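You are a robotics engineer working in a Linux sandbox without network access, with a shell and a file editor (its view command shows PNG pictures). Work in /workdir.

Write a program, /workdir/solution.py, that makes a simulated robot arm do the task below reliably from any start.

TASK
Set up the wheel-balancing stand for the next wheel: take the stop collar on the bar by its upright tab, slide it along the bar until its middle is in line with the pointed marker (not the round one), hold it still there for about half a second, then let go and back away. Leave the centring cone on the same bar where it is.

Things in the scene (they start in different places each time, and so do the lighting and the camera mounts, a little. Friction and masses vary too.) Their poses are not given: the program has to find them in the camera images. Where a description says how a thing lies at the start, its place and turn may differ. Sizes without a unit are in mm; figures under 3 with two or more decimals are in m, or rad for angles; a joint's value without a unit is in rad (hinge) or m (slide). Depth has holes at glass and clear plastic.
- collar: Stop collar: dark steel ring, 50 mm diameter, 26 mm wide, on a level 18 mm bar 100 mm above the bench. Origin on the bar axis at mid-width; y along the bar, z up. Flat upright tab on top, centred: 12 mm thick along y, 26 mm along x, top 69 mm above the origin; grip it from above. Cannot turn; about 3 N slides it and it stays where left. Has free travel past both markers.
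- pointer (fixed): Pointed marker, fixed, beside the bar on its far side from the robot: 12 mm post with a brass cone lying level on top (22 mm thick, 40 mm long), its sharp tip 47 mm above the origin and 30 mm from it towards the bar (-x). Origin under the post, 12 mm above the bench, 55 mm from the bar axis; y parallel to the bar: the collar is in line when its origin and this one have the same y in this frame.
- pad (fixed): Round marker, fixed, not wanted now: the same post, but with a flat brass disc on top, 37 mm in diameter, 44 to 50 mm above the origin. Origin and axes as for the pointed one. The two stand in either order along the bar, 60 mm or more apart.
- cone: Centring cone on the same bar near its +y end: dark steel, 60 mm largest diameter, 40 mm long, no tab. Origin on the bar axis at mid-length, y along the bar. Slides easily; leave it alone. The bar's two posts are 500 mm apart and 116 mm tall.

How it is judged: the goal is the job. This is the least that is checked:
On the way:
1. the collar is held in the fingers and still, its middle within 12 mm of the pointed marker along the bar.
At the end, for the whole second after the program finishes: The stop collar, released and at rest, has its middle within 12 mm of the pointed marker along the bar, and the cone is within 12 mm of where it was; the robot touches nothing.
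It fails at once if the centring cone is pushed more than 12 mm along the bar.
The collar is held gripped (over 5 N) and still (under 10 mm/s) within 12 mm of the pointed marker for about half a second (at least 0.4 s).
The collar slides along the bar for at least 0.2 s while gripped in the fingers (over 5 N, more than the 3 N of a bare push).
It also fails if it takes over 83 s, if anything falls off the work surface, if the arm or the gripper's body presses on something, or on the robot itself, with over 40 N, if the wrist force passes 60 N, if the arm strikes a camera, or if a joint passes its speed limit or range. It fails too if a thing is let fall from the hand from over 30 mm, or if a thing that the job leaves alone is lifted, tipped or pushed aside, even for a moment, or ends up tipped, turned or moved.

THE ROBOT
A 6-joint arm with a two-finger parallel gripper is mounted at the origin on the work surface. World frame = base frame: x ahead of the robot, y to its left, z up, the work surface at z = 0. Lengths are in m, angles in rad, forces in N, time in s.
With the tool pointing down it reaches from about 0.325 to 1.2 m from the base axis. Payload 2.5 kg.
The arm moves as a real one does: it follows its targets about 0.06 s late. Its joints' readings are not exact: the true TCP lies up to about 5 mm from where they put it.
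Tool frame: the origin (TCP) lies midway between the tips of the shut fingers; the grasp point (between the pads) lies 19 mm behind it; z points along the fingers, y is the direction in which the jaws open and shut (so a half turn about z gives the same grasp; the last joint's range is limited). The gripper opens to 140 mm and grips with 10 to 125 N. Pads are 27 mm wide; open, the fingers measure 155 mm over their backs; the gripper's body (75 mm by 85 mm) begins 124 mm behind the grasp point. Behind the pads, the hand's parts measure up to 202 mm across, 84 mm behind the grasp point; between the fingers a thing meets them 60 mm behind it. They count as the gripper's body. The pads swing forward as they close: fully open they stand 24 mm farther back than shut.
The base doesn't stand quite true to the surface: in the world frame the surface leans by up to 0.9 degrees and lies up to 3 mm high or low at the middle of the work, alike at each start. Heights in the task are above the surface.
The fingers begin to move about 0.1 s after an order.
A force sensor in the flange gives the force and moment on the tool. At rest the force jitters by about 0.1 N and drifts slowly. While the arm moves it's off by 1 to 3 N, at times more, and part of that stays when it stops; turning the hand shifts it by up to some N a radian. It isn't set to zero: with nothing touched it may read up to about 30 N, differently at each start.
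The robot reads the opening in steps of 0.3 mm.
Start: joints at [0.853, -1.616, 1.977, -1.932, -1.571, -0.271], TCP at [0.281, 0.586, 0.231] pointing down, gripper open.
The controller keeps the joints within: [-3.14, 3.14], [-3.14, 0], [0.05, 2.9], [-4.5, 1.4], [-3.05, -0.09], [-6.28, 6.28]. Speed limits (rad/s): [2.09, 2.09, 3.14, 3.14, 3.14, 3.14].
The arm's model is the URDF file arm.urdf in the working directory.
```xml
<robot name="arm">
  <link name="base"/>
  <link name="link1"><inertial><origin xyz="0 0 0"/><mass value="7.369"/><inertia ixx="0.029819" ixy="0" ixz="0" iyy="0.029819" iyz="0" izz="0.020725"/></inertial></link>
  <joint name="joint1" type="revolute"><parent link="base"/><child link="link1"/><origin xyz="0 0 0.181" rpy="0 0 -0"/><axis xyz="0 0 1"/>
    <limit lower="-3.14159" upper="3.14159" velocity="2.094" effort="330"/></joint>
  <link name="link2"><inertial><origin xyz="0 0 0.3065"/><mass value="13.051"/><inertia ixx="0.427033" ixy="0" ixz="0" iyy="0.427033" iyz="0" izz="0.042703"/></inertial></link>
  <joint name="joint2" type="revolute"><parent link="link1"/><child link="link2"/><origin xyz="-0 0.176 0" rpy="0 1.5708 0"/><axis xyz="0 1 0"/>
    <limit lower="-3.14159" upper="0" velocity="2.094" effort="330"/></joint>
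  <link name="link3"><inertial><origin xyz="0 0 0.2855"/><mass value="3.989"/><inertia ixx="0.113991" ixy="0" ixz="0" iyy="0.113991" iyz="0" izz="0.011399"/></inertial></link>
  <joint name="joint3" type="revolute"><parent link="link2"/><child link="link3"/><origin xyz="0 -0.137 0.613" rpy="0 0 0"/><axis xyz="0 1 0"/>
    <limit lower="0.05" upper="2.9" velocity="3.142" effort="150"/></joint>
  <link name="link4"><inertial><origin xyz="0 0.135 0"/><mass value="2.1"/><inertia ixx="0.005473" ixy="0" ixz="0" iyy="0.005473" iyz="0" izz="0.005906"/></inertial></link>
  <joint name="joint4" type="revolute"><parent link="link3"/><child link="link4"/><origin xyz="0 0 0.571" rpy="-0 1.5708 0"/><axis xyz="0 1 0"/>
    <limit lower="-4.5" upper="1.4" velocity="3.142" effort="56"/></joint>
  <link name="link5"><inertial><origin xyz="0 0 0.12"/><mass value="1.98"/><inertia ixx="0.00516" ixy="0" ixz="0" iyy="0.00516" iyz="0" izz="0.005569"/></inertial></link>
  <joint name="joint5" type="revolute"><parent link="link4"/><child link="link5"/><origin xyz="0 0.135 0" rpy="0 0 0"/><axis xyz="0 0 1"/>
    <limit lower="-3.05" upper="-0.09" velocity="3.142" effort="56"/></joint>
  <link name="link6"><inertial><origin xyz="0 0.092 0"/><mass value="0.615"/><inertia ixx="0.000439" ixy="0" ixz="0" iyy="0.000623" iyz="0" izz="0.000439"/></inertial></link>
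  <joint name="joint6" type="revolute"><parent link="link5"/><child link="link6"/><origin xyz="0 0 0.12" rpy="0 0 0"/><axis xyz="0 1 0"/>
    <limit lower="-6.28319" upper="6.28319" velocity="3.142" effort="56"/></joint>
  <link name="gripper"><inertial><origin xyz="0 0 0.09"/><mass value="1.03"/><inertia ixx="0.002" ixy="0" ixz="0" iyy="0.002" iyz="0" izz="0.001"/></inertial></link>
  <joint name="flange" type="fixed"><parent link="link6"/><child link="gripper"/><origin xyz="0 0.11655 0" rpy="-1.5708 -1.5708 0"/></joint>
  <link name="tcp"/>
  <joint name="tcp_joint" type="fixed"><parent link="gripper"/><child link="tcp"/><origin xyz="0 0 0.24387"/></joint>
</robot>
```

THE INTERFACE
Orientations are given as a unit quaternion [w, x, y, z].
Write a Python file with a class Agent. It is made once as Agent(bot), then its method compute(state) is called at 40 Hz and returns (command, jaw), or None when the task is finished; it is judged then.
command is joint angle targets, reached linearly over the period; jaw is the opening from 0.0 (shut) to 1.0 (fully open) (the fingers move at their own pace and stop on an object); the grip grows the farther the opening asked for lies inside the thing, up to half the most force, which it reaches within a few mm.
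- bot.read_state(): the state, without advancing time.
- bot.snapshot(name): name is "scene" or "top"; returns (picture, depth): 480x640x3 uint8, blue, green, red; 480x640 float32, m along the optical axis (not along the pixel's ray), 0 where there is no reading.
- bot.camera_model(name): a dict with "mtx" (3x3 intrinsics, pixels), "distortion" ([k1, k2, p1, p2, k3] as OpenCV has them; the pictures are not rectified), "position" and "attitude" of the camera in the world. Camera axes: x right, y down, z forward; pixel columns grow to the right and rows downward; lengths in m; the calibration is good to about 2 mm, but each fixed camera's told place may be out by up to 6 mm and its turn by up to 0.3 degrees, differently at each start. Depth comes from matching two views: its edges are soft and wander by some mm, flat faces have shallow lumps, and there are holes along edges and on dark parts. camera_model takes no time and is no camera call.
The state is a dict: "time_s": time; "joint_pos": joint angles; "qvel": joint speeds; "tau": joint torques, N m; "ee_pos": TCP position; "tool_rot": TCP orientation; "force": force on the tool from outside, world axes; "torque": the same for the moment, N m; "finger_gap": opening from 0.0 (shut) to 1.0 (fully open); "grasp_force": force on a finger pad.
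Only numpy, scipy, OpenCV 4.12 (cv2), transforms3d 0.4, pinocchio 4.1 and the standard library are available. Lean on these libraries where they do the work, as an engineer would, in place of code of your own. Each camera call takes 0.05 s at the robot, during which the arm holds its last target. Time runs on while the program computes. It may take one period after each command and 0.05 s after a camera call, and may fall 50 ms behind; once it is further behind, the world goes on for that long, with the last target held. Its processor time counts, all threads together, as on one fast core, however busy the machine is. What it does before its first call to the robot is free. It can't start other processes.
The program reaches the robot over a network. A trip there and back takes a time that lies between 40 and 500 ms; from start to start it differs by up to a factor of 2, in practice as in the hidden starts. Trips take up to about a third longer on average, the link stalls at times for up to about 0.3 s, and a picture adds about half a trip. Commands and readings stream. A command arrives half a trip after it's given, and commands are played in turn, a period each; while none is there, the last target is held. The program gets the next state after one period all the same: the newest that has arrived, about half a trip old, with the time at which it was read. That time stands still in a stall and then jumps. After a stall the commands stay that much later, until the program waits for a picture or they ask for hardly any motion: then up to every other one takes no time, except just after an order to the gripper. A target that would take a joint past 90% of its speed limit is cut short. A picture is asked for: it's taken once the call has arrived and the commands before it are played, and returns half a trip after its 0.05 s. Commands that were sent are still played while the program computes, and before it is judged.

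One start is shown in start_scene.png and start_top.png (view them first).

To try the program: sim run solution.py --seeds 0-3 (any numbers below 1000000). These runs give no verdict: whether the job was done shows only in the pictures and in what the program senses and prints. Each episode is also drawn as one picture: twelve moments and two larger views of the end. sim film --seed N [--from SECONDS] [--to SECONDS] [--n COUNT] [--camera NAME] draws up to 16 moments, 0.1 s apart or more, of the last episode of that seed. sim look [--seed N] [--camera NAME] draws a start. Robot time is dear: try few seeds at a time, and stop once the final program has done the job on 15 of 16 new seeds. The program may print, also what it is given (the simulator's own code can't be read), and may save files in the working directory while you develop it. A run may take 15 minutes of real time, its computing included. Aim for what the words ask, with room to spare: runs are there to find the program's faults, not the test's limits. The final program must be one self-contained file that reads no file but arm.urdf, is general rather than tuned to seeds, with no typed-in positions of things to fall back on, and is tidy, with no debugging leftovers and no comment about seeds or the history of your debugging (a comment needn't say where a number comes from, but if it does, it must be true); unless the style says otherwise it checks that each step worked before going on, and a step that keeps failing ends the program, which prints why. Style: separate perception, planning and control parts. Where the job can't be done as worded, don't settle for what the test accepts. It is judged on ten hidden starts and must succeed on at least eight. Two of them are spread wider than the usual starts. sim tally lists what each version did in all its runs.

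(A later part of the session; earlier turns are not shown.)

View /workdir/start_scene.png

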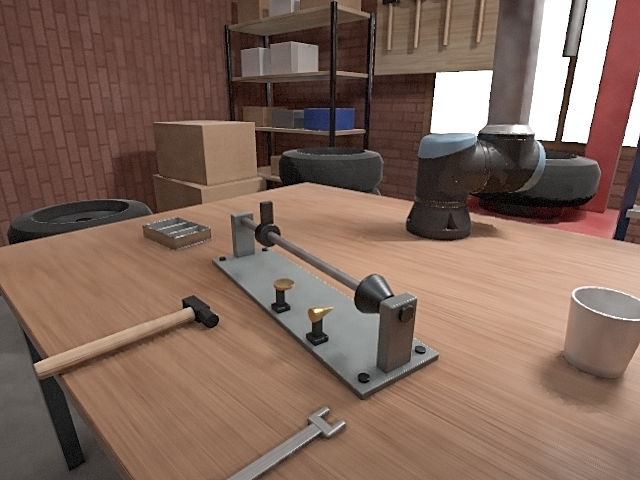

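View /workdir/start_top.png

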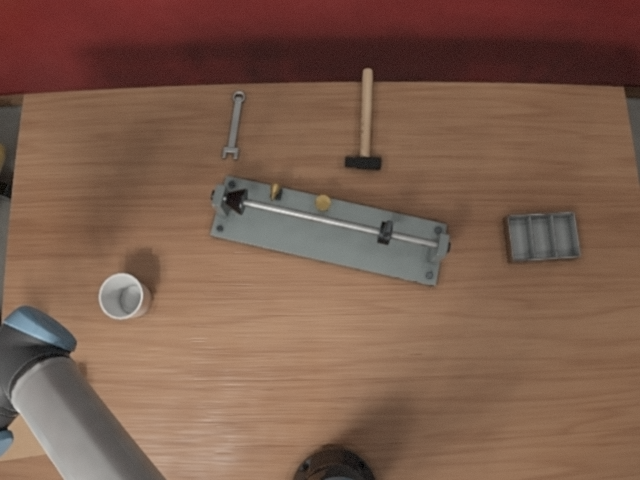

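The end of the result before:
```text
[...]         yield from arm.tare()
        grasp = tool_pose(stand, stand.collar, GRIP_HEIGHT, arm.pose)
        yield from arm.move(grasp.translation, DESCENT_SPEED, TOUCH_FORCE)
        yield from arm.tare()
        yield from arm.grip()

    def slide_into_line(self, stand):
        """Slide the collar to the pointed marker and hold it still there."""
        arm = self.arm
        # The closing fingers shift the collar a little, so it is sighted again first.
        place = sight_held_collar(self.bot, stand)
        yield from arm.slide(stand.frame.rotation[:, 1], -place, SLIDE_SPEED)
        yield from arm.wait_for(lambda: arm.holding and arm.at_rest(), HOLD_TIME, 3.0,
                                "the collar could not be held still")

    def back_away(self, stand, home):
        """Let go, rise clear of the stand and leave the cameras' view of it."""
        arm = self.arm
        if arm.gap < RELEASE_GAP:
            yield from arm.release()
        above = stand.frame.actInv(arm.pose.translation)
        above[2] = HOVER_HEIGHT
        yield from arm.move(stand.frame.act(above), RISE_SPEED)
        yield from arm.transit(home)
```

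```bash
cd /workdir; rm logs/*; cat dev.py > inj.py; cat >> inj.py <<'E'
_s=sight_held_collar; _n=[0.010,0,0]
def sight_held_collar(b,s): return _s(b,s)+_n.pop(0)
E
sim run dev.py --seeds 7; sim run dev.py --seeds 11; sim run inj.py --seeds 3; python3 chk.py; sim film --seed 11 --from 20 --to 28 --n 6
```

View /workdir/z.png

```text
seed 7: ran (32.47 s, 0.13 s of it while the program computed)
  peaks (forces smoothed over 0.04 s; joint_speed as a share of its limit): {'wrist_N': 8.54, 'joint_speed': 0.4}
  printed:
    Done: the collar stands +0.4 mm from the pointed marker.
    logs/1799217537_10811.pkl
seed 7 drawn, picture: /workdir/pics/film_18_7.png
1 run
seed 11: ran (32.82 s, 0.16 s of it while the program computed)
  peaks (forces smoothed over 0.04 s; joint_speed as a share of its limit): {'wrist_N': 9.07, 'joint_speed': 0.41}
  printed:
    Done: the collar stands -3.5 mm from the pointed marker.
    logs/1799217569_12040.pkl
seed 11 drawn, picture: /workdir/pics/film_19_11.png
1 run
seed 3: ran (47.43 s, 0.23 s of it while the program computed)
  peaks (forces smoothed over 0.04 s; joint_speed as a share of its limit): {'wrist_N': 7.62, 'joint_speed': 0.42}
  printed:
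    Attempt failed: the collar ended -9.2 mm out of line.
    Done: the collar stands +0.7 mm from the pointed marker.
    logs/1799217611_13269.pkl
seed 3 drawn, picture: /workdir/pics/film_20_3.png
1 run
1799217537_10811.pkl colour offset +0.7 mm, cone shift +0.0, grip 19.1-19.9, maxF 10.4, still 1.3 s, cone gap 65
1799217569_12040.pkl colour offset +0.0 mm, cone shift +0.0, grip 18.6-19.3, maxF 9.8, still 1.3 s, cone gap 63
1799217611_13269.pkl colour offset +0.4 mm, cone shift +0.0, grip 18.1-19.4, maxF 9.0, still 1.2 s, cone gap 186
picture: /workdir/pics/part_0_11.png
```

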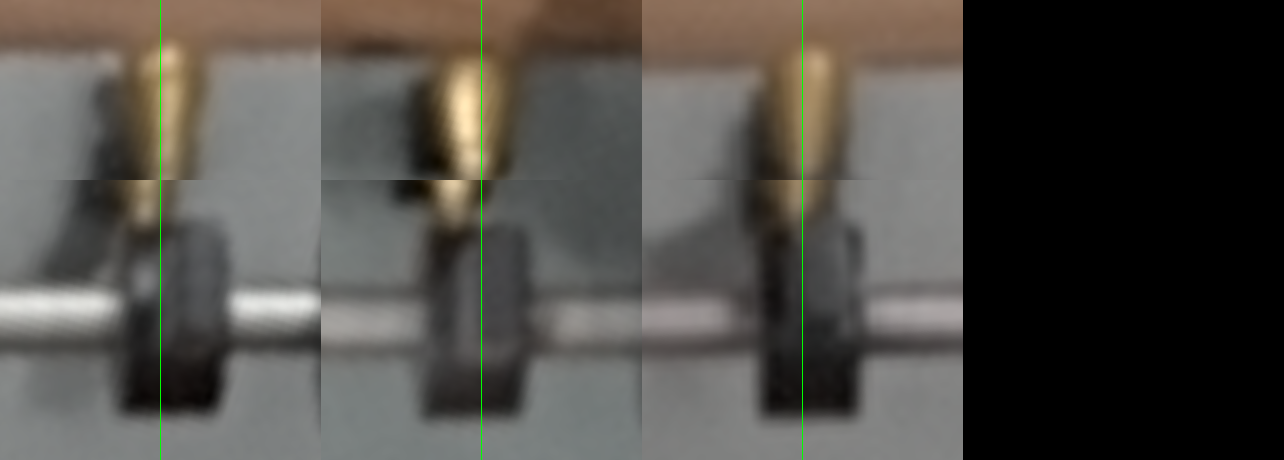

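View /workdir/pics/part_0_11.png

```bash
cd /workdir; sim run solution.py --seeds 1000-1007
```

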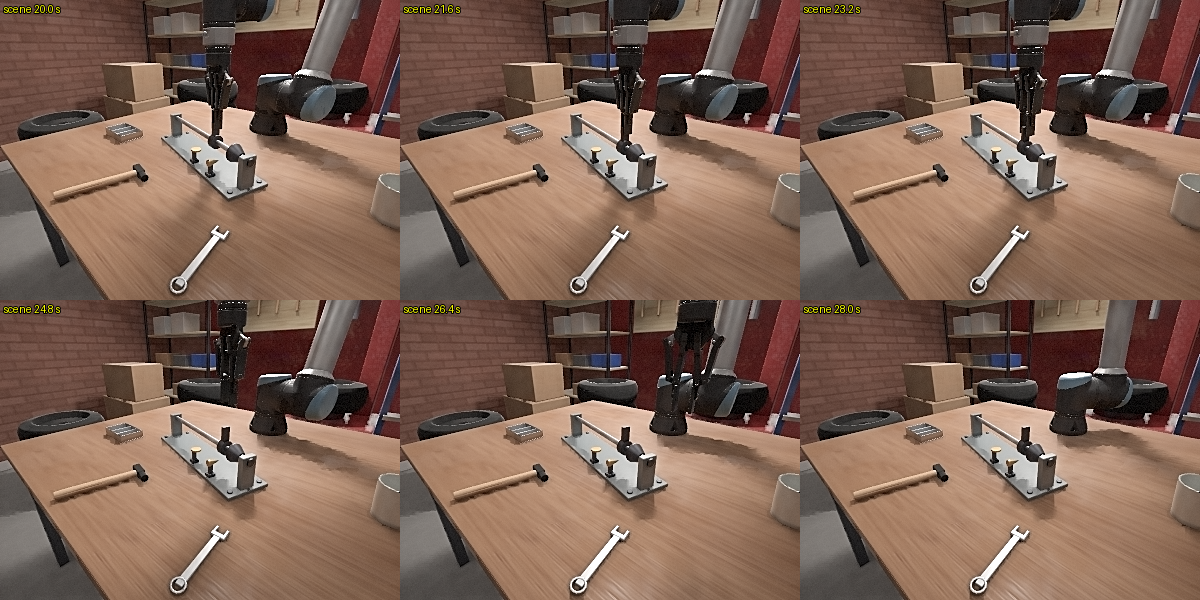

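```text
seed 1000: ran (33.27 s, 0.05 s of it while the program computed)
  peaks (forces smoothed over 0.04 s; joint_speed as a share of its limit): {'wrist_N': 8.48, 'joint_speed': 0.42}
  printed:
    Done: the collar stands -1.1 mm from the pointed marker.
seed 1001: ran (32.98 s, 0.05 s of it while the program computed)
  peaks (forces smoothed over 0.04 s; joint_speed as a share of its limit): {'wrist_N': 6.5, 'joint_speed': 0.39}
  printed:
    Done: the collar stands -1.5 mm from the pointed marker.
seed 1002: ran (31.22 s, 0.06 s of it while the program computed)
  peaks (forces smoothed over 0.04 s; joint_speed as a share of its limit): {'wrist_N': 8.03, 'joint_speed': 0.42}
  printed:
    Done: the collar stands +0.3 mm from the pointed marker.
seed 1003: ran (36.19 s, 0.06 s of it while the program computed)
  peaks (forces smoothed over 0.04 s; joint_speed as a share of its limit): {'wrist_N': 6.83, 'joint_speed': 0.41}
  printed:
    Done: the collar stands +1.1 mm from the pointed marker.
seed 1004: ran (34.91 s)
  peaks (forces smoothed over 0.04 s; joint_speed as a share of its limit): {'wrist_N': 5.44, 'joint_speed': 0.42}
  printed:
    Done: the collar stands -0.1 mm from the pointed marker.
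seed 1005: ran (35.04 s)
  peaks (forces smoothed over 0.04 s; joint_speed as a share of its limit): {'wrist_N': 9.71, 'joint_speed': 0.42}
  printed:
    Done: the collar stands -1.4 mm from the pointed marker.
seed 1006: ran (29.6 s)
  peaks (forces smoothed over 0.04 s; joint_speed as a share of its limit): {'wrist_N': 6.68, 'joint_speed': 0.42}
  printed:
    Done: the collar stands -0.7 mm from the pointed marker.
seed 1007: ran (34.6 s, 0.05 s of it while the program computed)
  peaks (forces smoothed over 0.04 s; joint_speed as a share of its limit): {'wrist_N': 5.11, 'joint_speed': 0.39}
  printed:
    Done: the collar stands +1.2 mm from the pointed marker.
seed 1000 drawn, picture: /workdir/pics/film_28_1000.png
seed 1001 drawn, picture: /workdir/pics/film_28_1001.png
seed 1002 drawn, picture: /workdir/pics/film_28_1002.png
seed 1003 drawn, picture: /workdir/pics/film_28_1003.png
seed 1004 drawn, picture: /workdir/pics/film_28_1004.png
seed 1005 drawn, picture: /workdir/pics/film_28_1005.png
seed 1006 drawn, picture: /workdir/pics/film_28_1006.png
seed 1007 drawn, picture: /workdir/pics/film_28_1007.png
8 run
```

```bash
cd /workdir; sim run solution.py --seeds 1008-1015 | grep -v drawn; python3 - <<'E'
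import cv2,glob,numpy as np
T=[]
for s in range(1000,1016):
    im=cv2.imread(glob.glob('pics/film_*_%d.png'%s)[0]);t=cv2.resize(im[675+130:675+370,110:470],None,fx=1.35,fy=1.35,interpolation=cv2.INTER_CUBIC)
    cv2.putText(t,str(s),(5,20),0,.7,(0,255,255),2);T.append(t)
cv2.imwrite('z.png',np.vstack([np.hstack(T[i:i+4]) for i in range(0,16,4)]))
E
sim tally
```

View /workdir/z.png

```text
seed 1008: ran (35.12 s, 0.07 s of it while the program computed)
  peaks (forces smoothed over 0.04 s; joint_speed as a share of its limit): {'wrist_N': 9.09, 'joint_speed': 0.38}
  printed:
    Done: the collar stands -4.6 mm from the pointed marker.
seed 1009: ran (36.64 s, 0.07 s of it while the program computed)
  peaks (forces smoothed over 0.04 s; joint_speed as a share of its limit): {'wrist_N': 9.53, 'joint_speed': 0.4}
  printed:
    Done: the collar stands -1.5 mm from the pointed marker.
seed 1010: ran (32.32 s, 0.12 s of it while the program computed)
  peaks (forces smoothed over 0.04 s; joint_speed as a share of its limit): {'wrist_N': 7.41, 'joint_speed': 0.41}
  printed:
    Done: the collar stands +1.8 mm from the pointed marker.
seed 1011: ran (29.49 s, 0.12 s of it while the program computed)
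  peaks (forces smoothed over 0.04 s; joint_speed as a share of its limit): {'wrist_N': 10.27, 'joint_speed': 0.41}
  printed:
    Done: the collar stands -0.2 mm from the pointed marker.
seed 1012: ran (35.15 s, 0.05 s of it while the program computed)
  peaks (forces smoothed over 0.04 s; joint_speed as a share of its limit): {'wrist_N': 5.32, 'joint_speed': 0.39}
  printed:
    Done: the collar stands +0.3 mm from the pointed marker.
seed 1013: ran (32.82 s)
  peaks (forces smoothed over 0.04 s; joint_speed as a share of its limit): {'wrist_N': 8.32, 'joint_speed': 0.4}
  printed:
    Done: the collar stands -2.0 mm from the pointed marker.
seed 1014: ran (28.37 s, 0.06 s of it while the program computed)
  peaks (forces smoothed over 0.04 s; joint_speed as a share of its limit): {'wrist_N': 5.6, 'joint_speed': 0.39}
  printed:
    Done: the collar stands -1.2 mm from the pointed marker.
seed 1015: ran (28.93 s)
  peaks (forces smoothed over 0.04 s; joint_speed as a share of its limit): {'wrist_N': 6.74, 'joint_speed': 0.42}
  printed:
    Done: the collar stands -0.5 mm from the pointed marker.
8 run
version 1, rec.py: 2 runs, on seeds 0-1; peak wrist force 0 N, highest fall 0 mm, largest shift of a thing to be left alone 0 mm
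version 2, rec.py: 10 runs, on seeds 2-11; peak wrist force 0 N, highest fall 0 mm, largest shift of a thing to be left alone 0 mm
version 3, dev.py: 1 runs, on seeds 5; peak wrist force 7 N, highest fall 0 mm, largest shift of a thing to be left alone 0 mm
version 4, dev.py: 4 runs, on seeds 20-23; peak wrist force 10 N, highest fall 0 mm, largest shift of a thing to be left alone 0 mm
version 5, dev.py: 2 runs, on seeds 7,11; peak wrist force 9 N, highest fall 0 mm, largest shift of a thing to be left alone 0 mm
version 6, inj.py: 1 runs, on seeds 3; peak wrist force 8 N, highest fall 0 mm, largest shift of a thing to be left alone 0 mm
version 7, solution.py as it stands: 16 runs, on seeds 1000-1015; peak wrist force 10 N, highest fall 0 mm, largest shift of a thing to be left alone 0 mm
```

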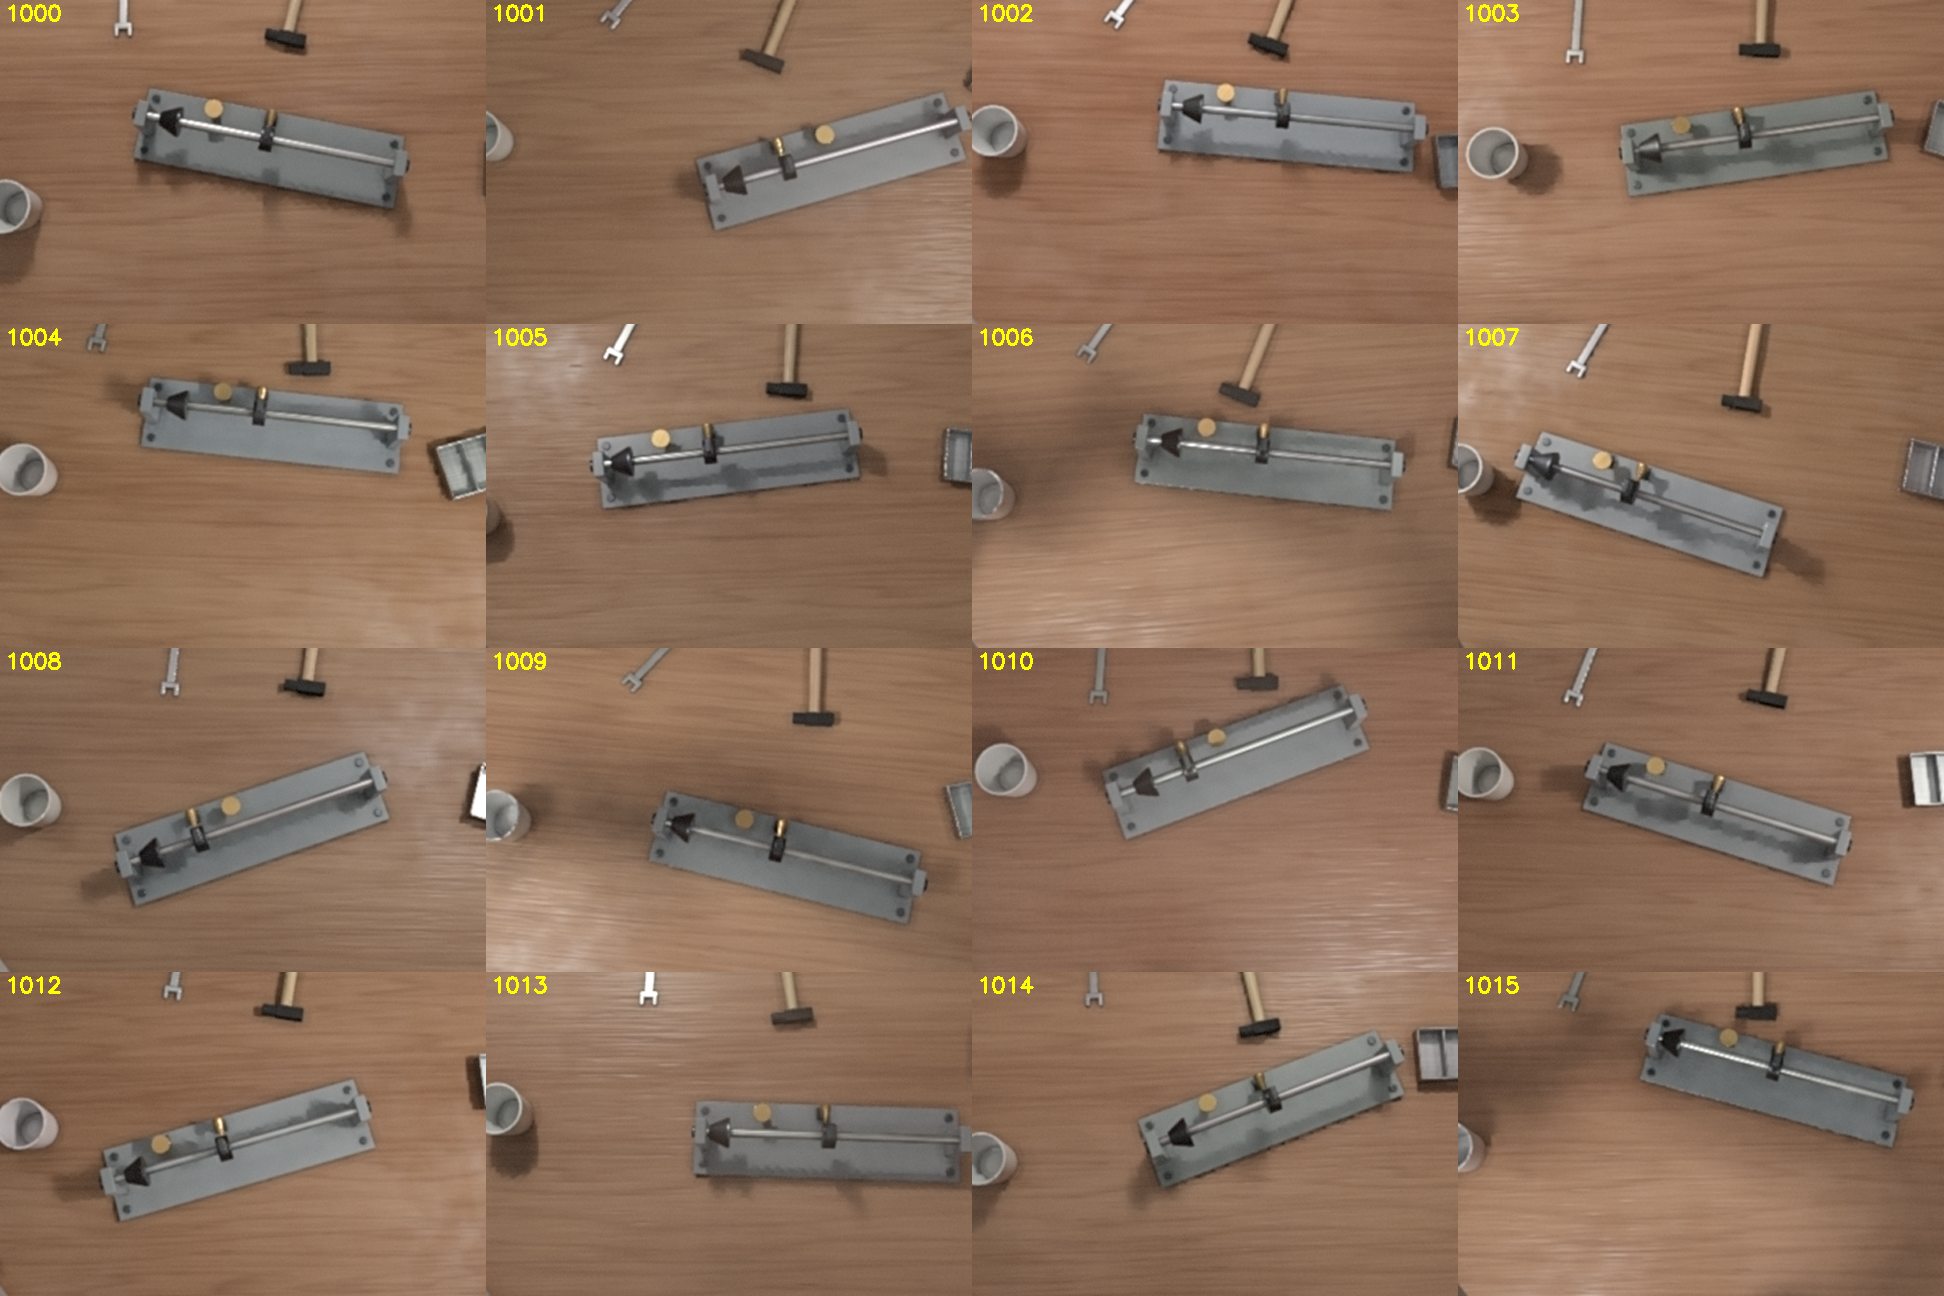

